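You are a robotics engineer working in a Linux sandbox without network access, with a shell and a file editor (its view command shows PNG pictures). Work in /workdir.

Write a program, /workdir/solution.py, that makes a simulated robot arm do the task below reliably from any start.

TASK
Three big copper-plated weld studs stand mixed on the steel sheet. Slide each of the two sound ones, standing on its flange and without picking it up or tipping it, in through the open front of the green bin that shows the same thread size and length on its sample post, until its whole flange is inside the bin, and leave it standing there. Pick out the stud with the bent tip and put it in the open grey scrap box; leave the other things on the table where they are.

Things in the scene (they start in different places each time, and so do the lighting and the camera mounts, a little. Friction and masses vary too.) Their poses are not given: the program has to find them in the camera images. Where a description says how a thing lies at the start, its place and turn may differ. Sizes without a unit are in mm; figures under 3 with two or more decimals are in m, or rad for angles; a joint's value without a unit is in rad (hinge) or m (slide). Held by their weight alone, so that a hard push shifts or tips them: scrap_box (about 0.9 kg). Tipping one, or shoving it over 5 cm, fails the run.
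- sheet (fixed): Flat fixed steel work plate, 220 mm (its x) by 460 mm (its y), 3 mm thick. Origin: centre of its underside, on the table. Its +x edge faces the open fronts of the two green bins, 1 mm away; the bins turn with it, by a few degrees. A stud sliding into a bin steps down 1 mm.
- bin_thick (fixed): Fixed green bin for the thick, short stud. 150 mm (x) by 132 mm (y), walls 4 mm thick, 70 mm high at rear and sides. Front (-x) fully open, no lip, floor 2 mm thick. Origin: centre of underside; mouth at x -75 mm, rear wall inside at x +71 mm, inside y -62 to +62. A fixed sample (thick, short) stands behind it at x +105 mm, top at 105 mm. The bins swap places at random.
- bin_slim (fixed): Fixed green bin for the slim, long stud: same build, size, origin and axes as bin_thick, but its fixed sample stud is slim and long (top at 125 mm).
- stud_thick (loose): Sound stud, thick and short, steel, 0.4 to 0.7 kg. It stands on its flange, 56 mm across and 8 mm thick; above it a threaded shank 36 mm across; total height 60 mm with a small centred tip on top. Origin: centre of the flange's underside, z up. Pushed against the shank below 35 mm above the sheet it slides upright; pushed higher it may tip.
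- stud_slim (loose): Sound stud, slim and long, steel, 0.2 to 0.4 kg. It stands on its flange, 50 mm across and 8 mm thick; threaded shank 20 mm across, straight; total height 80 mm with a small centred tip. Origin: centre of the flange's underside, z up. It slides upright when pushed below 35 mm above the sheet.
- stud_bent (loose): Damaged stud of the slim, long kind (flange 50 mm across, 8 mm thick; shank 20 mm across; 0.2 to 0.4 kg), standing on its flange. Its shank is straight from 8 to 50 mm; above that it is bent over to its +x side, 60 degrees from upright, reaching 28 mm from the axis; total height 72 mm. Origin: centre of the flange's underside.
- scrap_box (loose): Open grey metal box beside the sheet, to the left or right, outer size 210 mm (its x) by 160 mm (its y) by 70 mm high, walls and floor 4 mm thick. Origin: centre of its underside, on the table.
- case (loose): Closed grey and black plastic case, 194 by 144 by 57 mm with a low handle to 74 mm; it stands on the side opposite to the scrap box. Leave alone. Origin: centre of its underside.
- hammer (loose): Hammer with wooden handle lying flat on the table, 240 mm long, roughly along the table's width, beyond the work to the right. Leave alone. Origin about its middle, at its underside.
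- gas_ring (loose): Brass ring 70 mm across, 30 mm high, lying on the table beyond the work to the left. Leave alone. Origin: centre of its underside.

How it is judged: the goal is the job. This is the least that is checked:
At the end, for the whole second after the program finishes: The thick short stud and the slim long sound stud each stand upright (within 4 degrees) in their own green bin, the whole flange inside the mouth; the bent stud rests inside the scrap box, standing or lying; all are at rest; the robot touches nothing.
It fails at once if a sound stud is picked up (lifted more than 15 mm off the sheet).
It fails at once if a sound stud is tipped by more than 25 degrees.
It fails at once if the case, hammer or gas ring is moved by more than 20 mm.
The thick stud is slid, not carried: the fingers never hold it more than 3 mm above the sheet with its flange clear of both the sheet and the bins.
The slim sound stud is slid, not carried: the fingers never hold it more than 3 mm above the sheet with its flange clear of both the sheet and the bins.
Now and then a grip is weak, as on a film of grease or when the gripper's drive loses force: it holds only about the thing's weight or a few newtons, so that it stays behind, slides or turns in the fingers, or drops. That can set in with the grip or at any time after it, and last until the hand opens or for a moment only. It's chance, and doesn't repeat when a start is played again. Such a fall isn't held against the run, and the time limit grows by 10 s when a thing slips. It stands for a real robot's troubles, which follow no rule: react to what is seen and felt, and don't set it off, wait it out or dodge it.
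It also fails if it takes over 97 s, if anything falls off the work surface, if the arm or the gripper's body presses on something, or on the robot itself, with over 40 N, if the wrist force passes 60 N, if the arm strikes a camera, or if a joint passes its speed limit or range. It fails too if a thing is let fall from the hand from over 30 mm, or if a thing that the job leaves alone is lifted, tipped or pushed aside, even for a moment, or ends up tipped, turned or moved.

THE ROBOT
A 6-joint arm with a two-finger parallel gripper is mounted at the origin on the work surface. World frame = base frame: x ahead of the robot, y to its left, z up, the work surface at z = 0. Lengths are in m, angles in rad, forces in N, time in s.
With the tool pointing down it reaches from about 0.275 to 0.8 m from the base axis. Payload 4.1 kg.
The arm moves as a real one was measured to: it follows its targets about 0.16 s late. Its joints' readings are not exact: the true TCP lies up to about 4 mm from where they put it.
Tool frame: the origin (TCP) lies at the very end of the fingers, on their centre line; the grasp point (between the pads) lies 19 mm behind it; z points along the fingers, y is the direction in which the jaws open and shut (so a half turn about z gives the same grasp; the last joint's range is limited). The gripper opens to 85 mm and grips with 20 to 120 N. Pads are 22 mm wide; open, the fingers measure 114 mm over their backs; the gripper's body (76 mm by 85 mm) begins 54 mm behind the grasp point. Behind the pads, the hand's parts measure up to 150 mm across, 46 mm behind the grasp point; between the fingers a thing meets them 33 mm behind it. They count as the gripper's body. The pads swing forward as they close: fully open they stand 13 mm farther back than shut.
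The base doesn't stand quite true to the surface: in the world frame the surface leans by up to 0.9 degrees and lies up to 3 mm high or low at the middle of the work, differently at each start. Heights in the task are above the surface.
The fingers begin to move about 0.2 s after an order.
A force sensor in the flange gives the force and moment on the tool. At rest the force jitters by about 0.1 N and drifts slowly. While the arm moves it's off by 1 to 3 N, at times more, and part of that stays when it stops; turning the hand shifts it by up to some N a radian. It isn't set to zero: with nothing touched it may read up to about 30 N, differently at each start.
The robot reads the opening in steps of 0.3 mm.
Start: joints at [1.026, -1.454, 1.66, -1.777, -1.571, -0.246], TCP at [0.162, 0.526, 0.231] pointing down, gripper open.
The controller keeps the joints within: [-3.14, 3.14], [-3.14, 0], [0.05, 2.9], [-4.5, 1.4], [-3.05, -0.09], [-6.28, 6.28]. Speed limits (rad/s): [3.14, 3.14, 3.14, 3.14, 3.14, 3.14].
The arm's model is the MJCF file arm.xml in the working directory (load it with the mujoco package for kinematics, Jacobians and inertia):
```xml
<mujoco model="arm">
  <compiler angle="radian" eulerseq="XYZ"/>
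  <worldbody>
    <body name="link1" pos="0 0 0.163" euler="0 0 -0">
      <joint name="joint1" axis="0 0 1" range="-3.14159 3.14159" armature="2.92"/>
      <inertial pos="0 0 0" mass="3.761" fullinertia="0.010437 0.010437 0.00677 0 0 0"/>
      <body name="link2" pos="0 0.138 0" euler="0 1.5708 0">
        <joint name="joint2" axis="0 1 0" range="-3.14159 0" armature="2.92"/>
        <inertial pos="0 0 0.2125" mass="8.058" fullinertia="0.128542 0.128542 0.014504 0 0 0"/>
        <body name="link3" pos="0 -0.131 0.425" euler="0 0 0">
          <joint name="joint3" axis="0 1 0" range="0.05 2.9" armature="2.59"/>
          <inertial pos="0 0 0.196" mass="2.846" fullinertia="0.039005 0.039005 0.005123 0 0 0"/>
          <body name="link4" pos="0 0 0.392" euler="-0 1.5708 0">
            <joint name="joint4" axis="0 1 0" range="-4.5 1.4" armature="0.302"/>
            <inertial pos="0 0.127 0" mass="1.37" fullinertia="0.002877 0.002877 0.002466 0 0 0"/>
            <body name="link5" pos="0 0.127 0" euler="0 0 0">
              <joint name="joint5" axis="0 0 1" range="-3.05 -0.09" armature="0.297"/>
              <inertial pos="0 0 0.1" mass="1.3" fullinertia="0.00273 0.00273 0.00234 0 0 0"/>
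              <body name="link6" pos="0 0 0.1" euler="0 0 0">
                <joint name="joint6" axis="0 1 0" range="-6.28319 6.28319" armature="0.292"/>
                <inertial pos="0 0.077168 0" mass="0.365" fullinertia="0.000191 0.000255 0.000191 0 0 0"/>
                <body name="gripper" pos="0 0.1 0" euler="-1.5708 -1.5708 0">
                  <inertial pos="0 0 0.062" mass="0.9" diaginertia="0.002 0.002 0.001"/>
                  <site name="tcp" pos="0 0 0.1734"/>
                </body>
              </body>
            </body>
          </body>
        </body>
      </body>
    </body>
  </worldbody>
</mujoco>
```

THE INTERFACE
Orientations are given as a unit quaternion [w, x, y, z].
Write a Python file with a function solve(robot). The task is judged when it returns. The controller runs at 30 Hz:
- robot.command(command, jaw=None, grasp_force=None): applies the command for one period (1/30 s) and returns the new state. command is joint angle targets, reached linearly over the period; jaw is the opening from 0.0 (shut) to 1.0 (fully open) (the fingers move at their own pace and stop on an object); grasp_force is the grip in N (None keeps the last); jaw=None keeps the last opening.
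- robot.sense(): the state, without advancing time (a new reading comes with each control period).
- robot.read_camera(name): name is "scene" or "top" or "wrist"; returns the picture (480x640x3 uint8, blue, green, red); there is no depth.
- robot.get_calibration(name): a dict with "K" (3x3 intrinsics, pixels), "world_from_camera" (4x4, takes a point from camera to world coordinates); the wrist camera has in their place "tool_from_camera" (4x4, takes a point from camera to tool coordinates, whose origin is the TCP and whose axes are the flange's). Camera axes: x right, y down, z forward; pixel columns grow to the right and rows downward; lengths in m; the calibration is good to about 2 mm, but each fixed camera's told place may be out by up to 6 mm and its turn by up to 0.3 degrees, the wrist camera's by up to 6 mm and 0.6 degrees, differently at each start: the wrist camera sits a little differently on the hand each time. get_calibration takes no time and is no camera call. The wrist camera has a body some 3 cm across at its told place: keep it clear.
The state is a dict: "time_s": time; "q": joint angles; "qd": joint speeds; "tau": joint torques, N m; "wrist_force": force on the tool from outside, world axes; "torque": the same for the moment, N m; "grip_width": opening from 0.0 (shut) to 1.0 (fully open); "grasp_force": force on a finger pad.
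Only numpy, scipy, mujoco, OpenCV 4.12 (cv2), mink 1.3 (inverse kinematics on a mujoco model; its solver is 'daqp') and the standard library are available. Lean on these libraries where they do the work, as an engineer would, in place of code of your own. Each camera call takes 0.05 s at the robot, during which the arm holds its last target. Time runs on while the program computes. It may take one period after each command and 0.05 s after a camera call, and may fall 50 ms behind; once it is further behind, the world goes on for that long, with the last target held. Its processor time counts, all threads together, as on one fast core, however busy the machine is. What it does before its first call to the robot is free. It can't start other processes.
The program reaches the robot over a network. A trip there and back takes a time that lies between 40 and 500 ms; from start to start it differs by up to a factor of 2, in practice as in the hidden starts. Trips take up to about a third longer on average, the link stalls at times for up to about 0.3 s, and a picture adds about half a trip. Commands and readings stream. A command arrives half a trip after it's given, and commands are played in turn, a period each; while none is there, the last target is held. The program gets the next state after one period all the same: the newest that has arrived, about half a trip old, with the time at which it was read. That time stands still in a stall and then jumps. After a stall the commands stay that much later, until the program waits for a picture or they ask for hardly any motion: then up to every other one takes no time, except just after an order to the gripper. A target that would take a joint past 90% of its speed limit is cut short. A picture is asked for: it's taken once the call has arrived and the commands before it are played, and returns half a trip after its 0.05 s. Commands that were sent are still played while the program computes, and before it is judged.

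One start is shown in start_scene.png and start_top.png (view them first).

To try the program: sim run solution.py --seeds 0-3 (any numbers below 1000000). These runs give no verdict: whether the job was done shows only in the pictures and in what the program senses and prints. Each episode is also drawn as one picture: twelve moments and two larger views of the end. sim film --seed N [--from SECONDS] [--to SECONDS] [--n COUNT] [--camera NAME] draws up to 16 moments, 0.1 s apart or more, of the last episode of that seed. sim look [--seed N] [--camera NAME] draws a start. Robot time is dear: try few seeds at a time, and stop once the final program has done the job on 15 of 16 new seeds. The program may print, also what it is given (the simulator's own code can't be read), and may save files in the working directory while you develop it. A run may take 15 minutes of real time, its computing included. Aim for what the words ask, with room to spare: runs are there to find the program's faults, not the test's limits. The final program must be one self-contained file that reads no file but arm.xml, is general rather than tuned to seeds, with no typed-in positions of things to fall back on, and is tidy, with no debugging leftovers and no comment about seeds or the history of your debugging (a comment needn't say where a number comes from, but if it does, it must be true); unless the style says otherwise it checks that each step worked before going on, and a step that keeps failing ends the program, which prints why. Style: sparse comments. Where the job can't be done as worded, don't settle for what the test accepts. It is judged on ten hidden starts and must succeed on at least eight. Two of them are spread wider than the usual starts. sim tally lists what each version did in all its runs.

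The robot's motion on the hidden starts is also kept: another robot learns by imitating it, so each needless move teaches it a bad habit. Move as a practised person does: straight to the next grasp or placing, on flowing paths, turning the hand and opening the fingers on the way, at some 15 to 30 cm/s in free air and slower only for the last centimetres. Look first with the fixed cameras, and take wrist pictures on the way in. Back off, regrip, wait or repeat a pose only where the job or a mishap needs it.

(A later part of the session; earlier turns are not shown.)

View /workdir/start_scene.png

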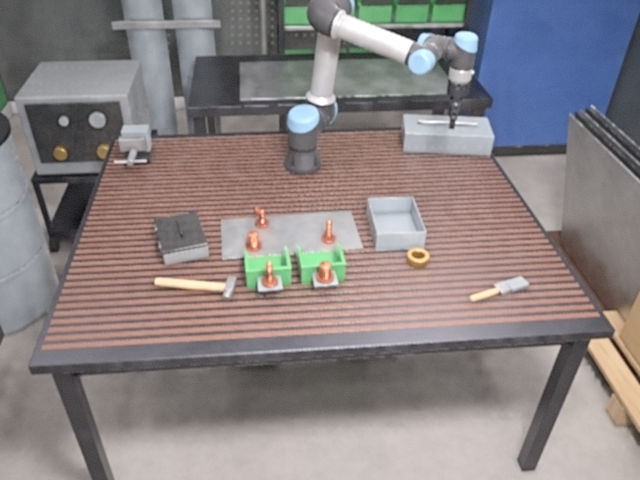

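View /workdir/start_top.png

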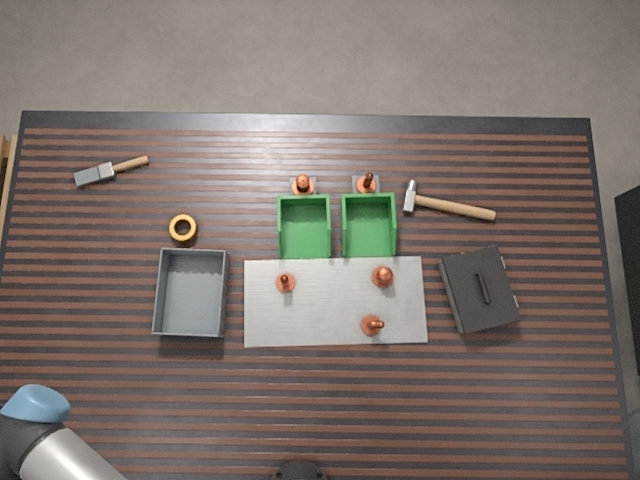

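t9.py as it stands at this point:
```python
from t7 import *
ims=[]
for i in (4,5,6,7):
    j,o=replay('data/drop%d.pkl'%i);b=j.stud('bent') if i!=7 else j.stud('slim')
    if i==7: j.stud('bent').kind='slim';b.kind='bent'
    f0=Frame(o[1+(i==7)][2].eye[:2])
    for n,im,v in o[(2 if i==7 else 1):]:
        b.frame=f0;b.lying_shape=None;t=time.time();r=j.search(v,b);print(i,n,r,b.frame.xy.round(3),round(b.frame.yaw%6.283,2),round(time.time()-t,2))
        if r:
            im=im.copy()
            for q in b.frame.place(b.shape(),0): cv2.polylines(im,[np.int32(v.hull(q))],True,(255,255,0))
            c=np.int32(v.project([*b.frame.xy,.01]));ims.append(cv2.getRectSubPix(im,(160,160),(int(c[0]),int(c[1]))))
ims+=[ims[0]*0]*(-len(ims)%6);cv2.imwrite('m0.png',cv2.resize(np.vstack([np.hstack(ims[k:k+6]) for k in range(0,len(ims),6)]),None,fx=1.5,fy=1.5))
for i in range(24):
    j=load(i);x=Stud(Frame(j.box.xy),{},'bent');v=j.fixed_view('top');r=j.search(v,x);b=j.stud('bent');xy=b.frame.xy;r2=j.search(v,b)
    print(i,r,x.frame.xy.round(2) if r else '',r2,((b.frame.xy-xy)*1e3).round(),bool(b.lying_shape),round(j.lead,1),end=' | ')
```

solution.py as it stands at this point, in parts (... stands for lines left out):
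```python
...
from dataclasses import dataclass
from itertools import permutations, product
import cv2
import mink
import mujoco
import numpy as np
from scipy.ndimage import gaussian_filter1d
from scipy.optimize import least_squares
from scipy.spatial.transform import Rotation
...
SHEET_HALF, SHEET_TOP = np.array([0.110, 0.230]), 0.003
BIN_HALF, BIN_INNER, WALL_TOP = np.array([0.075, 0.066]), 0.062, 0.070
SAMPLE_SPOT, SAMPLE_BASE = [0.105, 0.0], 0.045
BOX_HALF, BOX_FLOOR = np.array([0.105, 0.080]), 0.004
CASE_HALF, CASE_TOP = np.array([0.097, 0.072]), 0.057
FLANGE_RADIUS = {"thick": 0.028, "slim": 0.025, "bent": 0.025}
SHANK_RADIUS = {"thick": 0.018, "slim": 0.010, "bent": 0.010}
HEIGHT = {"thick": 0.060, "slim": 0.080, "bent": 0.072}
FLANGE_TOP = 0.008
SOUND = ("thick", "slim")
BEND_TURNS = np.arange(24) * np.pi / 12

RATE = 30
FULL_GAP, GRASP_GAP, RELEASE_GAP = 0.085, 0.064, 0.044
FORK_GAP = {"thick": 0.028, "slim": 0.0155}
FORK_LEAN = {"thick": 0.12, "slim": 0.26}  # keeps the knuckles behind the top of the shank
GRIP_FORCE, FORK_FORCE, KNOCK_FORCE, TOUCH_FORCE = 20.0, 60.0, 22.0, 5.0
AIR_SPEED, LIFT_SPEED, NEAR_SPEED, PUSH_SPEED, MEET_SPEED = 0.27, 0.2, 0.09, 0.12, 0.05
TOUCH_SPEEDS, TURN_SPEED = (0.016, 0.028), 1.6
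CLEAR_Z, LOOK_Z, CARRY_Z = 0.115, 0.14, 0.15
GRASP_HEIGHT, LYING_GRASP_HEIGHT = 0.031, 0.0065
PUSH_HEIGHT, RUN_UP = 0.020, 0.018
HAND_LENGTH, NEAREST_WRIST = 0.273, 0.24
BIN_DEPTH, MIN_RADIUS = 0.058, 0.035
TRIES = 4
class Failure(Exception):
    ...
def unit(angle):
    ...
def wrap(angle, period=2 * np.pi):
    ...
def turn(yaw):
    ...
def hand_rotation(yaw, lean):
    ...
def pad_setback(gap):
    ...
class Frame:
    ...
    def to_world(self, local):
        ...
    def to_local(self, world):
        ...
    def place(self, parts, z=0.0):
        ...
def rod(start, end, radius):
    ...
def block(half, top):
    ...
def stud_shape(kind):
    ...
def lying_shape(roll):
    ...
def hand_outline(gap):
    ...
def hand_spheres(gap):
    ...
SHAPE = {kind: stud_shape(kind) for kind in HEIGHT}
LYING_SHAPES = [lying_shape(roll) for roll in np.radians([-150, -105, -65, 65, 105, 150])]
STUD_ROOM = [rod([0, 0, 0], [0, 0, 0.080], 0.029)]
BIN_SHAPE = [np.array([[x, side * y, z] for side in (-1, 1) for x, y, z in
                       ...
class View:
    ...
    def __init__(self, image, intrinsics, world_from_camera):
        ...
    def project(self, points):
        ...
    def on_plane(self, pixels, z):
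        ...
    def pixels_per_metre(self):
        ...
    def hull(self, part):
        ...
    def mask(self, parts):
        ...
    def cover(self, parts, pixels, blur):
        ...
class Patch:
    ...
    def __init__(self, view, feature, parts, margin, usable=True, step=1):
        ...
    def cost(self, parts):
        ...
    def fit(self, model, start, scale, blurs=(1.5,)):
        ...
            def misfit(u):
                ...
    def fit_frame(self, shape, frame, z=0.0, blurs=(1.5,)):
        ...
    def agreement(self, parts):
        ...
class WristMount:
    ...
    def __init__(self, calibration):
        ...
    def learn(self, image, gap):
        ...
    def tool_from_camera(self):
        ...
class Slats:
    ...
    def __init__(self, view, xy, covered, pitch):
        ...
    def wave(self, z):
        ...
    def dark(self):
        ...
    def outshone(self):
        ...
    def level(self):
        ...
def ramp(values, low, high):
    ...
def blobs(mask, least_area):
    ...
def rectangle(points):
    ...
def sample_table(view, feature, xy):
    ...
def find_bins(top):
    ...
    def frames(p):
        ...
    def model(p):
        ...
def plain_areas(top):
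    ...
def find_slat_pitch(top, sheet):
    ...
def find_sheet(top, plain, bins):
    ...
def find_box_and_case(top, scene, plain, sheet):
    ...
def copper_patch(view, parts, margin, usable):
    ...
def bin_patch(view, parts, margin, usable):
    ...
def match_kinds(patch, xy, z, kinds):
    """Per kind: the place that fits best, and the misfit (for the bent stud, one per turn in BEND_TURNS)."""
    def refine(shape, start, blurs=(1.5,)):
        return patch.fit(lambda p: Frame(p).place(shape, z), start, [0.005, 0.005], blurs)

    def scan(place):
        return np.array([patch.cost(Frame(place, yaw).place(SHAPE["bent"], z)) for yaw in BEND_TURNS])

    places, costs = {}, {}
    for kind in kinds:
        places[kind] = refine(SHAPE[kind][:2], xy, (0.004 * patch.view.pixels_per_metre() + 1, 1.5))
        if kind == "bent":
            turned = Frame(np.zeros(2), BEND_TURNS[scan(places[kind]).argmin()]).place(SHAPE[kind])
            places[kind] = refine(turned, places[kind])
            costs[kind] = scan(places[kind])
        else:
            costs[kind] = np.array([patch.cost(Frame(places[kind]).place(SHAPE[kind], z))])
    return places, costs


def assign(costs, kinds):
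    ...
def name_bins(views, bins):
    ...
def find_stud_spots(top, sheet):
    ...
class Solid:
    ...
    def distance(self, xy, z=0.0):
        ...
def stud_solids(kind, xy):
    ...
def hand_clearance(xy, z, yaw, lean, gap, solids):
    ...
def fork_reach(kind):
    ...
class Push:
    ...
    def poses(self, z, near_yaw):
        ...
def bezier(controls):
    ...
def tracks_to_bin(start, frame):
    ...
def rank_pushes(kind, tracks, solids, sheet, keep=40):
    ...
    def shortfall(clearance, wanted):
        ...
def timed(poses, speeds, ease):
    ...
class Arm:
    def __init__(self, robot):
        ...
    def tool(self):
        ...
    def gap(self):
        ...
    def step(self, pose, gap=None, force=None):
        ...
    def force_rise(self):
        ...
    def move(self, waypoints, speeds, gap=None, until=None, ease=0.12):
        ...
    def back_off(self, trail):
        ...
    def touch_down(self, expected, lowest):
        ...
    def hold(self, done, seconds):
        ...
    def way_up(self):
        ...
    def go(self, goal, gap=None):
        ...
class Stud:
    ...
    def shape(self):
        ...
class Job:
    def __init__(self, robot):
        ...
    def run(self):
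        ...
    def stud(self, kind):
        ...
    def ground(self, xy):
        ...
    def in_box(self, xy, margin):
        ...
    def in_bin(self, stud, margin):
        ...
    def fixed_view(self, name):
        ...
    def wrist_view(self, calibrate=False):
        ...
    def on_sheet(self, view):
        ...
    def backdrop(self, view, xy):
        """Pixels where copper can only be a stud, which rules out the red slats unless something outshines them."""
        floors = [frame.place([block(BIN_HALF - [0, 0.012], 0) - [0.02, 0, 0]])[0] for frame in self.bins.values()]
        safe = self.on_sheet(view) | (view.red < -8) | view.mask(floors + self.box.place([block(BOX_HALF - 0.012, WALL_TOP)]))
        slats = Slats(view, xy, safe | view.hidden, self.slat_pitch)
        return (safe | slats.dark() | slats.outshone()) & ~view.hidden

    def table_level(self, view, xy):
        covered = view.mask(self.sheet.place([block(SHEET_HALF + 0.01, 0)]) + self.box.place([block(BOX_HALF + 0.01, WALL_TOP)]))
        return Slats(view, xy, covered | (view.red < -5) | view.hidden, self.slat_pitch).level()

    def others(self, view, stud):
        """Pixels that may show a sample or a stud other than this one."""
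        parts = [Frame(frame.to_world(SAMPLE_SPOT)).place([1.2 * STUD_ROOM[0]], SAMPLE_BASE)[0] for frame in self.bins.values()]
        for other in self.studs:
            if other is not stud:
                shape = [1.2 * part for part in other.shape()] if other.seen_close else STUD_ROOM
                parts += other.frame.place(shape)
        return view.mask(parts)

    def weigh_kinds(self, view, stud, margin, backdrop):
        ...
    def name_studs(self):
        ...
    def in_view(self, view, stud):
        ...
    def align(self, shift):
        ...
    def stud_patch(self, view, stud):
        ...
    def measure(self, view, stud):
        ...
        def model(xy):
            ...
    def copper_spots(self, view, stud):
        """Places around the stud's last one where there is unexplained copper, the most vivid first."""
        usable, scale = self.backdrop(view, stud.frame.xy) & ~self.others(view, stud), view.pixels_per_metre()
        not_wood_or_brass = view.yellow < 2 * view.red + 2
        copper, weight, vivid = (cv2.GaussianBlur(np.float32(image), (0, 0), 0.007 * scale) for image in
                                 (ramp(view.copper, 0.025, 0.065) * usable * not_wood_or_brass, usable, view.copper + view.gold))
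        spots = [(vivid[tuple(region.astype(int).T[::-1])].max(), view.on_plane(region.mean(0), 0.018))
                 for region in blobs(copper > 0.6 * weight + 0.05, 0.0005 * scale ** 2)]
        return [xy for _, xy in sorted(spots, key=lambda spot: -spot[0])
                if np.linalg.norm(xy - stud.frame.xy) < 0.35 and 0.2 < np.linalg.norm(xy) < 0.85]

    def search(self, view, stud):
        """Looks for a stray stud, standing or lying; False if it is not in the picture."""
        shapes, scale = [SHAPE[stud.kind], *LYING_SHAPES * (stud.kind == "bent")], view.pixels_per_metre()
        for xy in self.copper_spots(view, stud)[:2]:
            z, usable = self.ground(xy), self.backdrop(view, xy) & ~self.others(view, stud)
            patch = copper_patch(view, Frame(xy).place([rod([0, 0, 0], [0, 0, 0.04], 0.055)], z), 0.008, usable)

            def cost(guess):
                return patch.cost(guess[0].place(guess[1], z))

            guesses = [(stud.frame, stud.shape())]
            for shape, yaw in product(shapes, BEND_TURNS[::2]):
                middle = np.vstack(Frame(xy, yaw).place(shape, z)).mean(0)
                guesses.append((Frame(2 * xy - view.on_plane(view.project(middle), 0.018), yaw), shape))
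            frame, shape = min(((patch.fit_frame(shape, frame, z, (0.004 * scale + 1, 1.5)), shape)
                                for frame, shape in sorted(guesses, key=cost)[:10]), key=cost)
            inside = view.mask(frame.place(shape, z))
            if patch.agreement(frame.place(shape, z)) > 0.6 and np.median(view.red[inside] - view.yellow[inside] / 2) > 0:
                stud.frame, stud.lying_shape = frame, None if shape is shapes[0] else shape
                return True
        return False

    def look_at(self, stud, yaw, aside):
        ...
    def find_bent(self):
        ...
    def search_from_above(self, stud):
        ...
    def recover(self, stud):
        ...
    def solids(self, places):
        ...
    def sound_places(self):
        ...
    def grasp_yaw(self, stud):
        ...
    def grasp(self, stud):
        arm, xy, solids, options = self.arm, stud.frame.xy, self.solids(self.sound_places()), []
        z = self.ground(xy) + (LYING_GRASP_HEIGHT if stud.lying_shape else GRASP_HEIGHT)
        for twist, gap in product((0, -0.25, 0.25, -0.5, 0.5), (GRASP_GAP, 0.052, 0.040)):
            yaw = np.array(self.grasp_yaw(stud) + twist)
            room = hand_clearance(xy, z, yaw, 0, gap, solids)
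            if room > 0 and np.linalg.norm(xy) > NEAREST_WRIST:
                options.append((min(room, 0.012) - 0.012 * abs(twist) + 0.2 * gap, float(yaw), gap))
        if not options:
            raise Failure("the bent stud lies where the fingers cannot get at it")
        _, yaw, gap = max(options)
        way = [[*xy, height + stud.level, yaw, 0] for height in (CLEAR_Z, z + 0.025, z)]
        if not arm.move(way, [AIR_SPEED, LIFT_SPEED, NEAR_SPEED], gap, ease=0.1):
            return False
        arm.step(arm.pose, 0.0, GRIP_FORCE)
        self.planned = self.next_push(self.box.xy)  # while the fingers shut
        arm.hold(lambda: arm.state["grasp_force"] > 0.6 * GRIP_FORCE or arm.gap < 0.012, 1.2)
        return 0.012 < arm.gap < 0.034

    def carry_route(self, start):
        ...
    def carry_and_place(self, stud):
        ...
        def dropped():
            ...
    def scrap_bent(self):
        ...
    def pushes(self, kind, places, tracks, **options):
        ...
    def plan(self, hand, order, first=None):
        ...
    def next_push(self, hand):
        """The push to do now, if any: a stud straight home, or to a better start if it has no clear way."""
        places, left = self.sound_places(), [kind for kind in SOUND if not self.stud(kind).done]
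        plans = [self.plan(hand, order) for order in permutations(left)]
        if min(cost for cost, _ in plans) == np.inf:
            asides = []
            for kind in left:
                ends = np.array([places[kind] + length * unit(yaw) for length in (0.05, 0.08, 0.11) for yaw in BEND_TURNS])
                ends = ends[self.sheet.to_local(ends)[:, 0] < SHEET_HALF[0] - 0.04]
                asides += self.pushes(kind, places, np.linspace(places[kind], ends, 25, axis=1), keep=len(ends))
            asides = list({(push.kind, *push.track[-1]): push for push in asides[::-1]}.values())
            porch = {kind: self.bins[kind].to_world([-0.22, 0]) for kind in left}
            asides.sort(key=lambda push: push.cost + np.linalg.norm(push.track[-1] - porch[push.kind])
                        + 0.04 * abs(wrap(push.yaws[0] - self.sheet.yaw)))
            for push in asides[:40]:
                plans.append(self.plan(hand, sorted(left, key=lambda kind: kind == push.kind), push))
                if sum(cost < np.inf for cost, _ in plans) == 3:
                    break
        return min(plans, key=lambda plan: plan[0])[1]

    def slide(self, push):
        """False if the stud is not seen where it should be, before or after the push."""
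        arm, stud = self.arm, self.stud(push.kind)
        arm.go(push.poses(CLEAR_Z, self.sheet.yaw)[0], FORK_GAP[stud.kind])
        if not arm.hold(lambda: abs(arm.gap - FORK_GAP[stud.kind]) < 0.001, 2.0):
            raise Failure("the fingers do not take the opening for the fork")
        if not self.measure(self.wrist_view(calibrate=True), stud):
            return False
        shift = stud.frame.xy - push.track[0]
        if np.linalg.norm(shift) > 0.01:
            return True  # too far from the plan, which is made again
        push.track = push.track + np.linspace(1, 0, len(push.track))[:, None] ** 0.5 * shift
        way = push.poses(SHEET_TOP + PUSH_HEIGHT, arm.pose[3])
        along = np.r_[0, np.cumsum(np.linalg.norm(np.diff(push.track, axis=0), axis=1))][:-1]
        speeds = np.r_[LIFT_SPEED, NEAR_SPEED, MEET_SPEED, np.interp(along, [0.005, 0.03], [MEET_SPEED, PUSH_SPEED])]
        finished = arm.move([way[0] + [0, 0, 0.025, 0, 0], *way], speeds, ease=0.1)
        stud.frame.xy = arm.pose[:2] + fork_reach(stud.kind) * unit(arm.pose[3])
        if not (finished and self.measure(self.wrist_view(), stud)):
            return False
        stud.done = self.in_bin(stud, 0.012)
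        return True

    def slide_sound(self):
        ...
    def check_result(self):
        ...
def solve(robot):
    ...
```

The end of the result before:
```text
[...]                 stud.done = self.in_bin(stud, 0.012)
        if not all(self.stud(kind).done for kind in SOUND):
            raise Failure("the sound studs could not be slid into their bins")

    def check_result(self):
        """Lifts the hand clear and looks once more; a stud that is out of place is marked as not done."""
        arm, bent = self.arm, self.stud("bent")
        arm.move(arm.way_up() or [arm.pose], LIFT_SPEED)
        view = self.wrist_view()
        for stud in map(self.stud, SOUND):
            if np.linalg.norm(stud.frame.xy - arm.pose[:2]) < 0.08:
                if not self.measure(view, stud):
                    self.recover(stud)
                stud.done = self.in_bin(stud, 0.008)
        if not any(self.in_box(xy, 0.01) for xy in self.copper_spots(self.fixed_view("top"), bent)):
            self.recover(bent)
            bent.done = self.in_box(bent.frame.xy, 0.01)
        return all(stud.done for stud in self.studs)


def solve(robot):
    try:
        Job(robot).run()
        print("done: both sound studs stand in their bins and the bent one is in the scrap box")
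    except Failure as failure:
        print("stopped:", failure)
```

```bash
cd /workdir; python - <<'E'
s=open('solution.py').read()
def rep(a,b):
    global s
    assert s.count(a)==1,(s.count(a),a);s=s.replace(a,b)
rep('''arm.state["grasp_force"] > 0.6 * GRIP_FORCE or''','''arm.state["grasp_force"] > 2 or''')
rep('''        finished = arm.move([way[0] + [0, 0, 0.025, 0, 0], *way], speeds, ease=0.1)
''','''        finished = arm.move([way[0] + [0, 0, 0.025, 0, 0], *way], speeds, ease=0.1,
                            until=lambda: arm.gap > FORK_GAP[stud.kind] + 0.003)
''')
rep("< 0.35 and 0.2 < np.linalg.norm(xy) < 0.85]","< 0.6 and xy[0] > 0.1 and np.linalg.norm(xy) < 0.85]")
rep('''        safe = self.on_sheet(view) | (view.red < -8) | view.mask(floors + self.box.place([block(BOX_HALF - 0.012, WALL_TOP)]))
''','''        box = self.box.place([block(BOX_HALF - 0.012, WALL_TOP)])
        safe = self.on_sheet(view) | (view.red < -8) | view.mask(floors + box)
''')
rep('''        covered = view.mask(self.sheet.place([block(SHEET_HALF + 0.01, 0)]) + self.box.place([block(BOX_HALF + 0.01, WALL_TOP)]))
        return Slats(view, xy, covered | (view''','''        things = self.sheet.place([block(SHEET_HALF + 0.01, 0)]) + self.box.place([block(BOX_HALF + 0.01, WALL_TOP)])
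        return Slats(view, xy, view.mask(things) | (view''')
rep('''        parts = [Frame(frame.to_world(SAMPLE_SPOT)).place([1.2 * STUD_ROOM[0]], SAMPLE_BASE)[0] for frame in self.bins.values()]
''','''        parts = [1.2 * STUD_ROOM[0] + [*frame.to_world(SAMPLE_SPOT), SAMPLE_BASE] for frame in self.bins.values()]
''')
rep('''        copper, weight, vivid = (cv2.GaussianBlur(np.float32(image), (0, 0), 0.007 * scale) for image in
                                 (ramp(view.copper, 0.025, 0.065) * usable * not_wood_or_brass, usable, view.copper + view.gold))
''','''        images = ramp(view.copper, 0.025, 0.065) * usable * not_wood_or_brass, usable, view.copper + view.gold
        copper, weight, vivid = (cv2.GaussianBlur(np.float32(image), (0, 0), 0.007 * scale) for image in images)
''')
rep('''            inside = view.mask(frame.place(shape, z))
            if patch.agreement(frame.place(shape, z)) > 0.6 and np.median(view.red[inside] - view.yellow[inside] / 2) > 0:
''','''            parts = frame.place(shape, z)
            if patch.agreement(parts) > 0.6 and np.median((view.red - view.yellow / 2)[view.mask(parts)]) > 0:
''')
rep('''                ends = np.array([places[kind] + length * unit(yaw) for length in (0.05, 0.08, 0.11) for yaw in BEND_TURNS])
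''','''                ends = places[kind] + np.vstack([length * unit(TURNS) for length in (0.05, 0.08, 0.11)])
''')
s=s.replace("BEND_TURNS","TURNS")
open('solution.py','w').write(s)
E
sed -i 's/BEND_TURNS/TURNS/g' t*.py; awk 'length>120{print FNR": "$0}' solution.py; OMP_NUM_THREADS=1 python t9.py
```

```text
427:         patch = Patch(view, warmth, post.place(STUD_ROOM, SAMPLE_BASE), round(0.012 * view.pixels_per_metre()), backdrop)
4 wrist False [0.436 0.529] 0.0 0.03
4 top True [0.257 0.323] 1.7 0.28
4 wrist True [0.255 0.317] 4.98 0.39
4 wrist True [0.254 0.316] 4.98 0.42
5 wrist True [0.297 0.066] 2.43 0.42
5 wrist True [0.298 0.066] 2.45 0.44
6 wrist True [0.37 0.16] 1.77 0.98
6 wrist True [0.368 0.161] 1.76 0.48
6 wrist True [0.367 0.165] 1.79 0.51
6 wrist True [0.368 0.162] 1.76 0.54
6 wrist True [0.368 0.165] 1.81 0.5
6 top True [0.364 0.161] 1.78 0.33
6 wrist True [0.368 0.163] 1.77 0.46
7 wrist True [ 0.331 -0.133] 4.03 0.33
7 wrist True [ 0.328 -0.131] 4.03 0.44
0 False  True [0. 0.] False 5.6 | 1 False  True [0. 0.] False 1.6 | 2 False  True [-0. -0.] False 8.1 | 3 False  True [-0.  0.] False 17.4 | 4 False  True [ 0. -0.] False 7.9 | 5 False  True [-0.  0.] False 8.8 | 6 False  True [-0. -0.] False 12.7 | 7 False  True [-0. -0.] False 23.0 | 8 False  True [-0. -0.] False 5.9 | 9 False  True [-0. -0.] False 4.4 | 10 False  True [-0.  0.] False 20.9 | 11 False  True [0. 0.] False 36.5 | 12 False  True [-0.  0.] False 5.8 | 13 False  True [-0.  0.] False 0.2 | 14 False  True [-0. -0.] False 32.9 | 15 False  True [-0.  0.] False 16.7 | 16 False  True [-0.  0.] False 31.0 | 17 False  True [-0. -0.] False 10.4 | 18 False  True [0. 0.] False 10.6 | 19 False  True [ 0. -0.] False 4.8 | 20 False  True [ 0. -0.] False 10.7 | 21 False  True [-0. -0.] False 0.2 | 22 False  True [0. 0.] False 0.0 | 23 False  True [-0. -0.] False 7.0 |
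```

```bash
cd /workdir; python - <<'E'
s=open('solution.py').read()
a='''        patch = Patch(view, warmth, post.place(STUD_ROOM, SAMPLE_BASE), round(0.012 * view.pixels_per_metre()), backdrop)
'''
assert a in s
s=s.replace(a,'''        margin = round(0.012 * view.pixels_per_metre())
        patch = Patch(view, warmth, post.place(STUD_ROOM, SAMPLE_BASE), margin, backdrop)
''')
open('solution.py','w').write(s)
E
cat > ends.py <<'E'
import cv2,glob,numpy as np,sys,os
ims=[]
for i in range(int(sys.argv[1]),int(sys.argv[2])+1):
    f=sorted(glob.glob('pics/film_*_%d.png'%i),key=os.path.getmtime)
    im=cv2.imread(f[-1])[675:] if f else np.zeros((450,1200,3),np.uint8)
    im=np.hstack([im[:300,:600],cv2.resize(im[120:330,680:1120],(629,300),interpolation=cv2.INTER_CUBIC)]);cv2.putText(im,str(i),(10,60),0,1,(0,255,255),2);ims.append(im)
cv2.imwrite('m0.png',cv2.resize(np.vstack([np.hstack(ims[k:k+2]) for k in range(0,len(ims),2)]),None,fx=.8,fy=.8,interpolation=cv2.INTER_AREA))
E
sim run solution.py --seeds 2000-2007 --film | grep -v "printed\|drawn"; python ends.py 2000 2007
```

View /workdir/m0.png

```text
seed 2000: ran (26.21 s, 0.62 s of it while the program computed)
  peaks (forces smoothed over 0.04 s; joint_speed as a share of its limit): {'wrist_N': 23.5, 'joint_speed': 0.57}
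    done: both sound studs stand in their bins and the bent one is in the scrap box
seed 2001: ran (28.22 s, 0.73 s of it while the program computed)
  peaks (forces smoothed over 0.04 s; joint_speed as a share of its limit): {'wrist_N': 19.54, 'joint_speed': 0.64}
    done: both sound studs stand in their bins and the bent one is in the scrap box
seed 2002: ran (26.72 s, 0.67 s of it while the program computed)
  peaks (forces smoothed over 0.04 s; joint_speed as a share of its limit): {'wrist_N': 19.22, 'joint_speed': 0.65}
    done: both sound studs stand in their bins and the bent one is in the scrap box
seed 2003: ran (26.37 s, 0.72 s of it while the program computed)
  peaks (forces smoothed over 0.04 s; joint_speed as a share of its limit): {'wrist_N': 20.39, 'joint_speed': 0.62}
    done: both sound studs stand in their bins and the bent one is in the scrap box
seed 2004: ran (24.1 s, 0.59 s of it while the program computed)
  peaks (forces smoothed over 0.04 s; joint_speed as a share of its limit): {'wrist_N': 23.76, 'joint_speed': 0.32}
    done: both sound studs stand in their bins and the bent one is in the scrap box
seed 2005: ran (27.0 s, 0.54 s of it while the program computed)
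  peaks (forces smoothed over 0.04 s; joint_speed as a share of its limit): {'wrist_N': 28.16, 'joint_speed': 0.62}
    done: both sound studs stand in their bins and the bent one is in the scrap box
seed 2006: ran (28.22 s, 0.76 s of it while the program computed)
  peaks (forces smoothed over 0.04 s; joint_speed as a share of its limit): {'wrist_N': 21.36, 'joint_speed': 0.6}
    done: both sound studs stand in their bins and the bent one is in the scrap box
seed 2007: ran (25.33 s, 0.64 s of it while the program computed)
  peaks (forces smoothed over 0.04 s; joint_speed as a share of its limit): {'wrist_N': 29.99, 'joint_speed': 0.58}
    done: both sound studs stand in their bins and the bent one is in the scrap box
8 run
```

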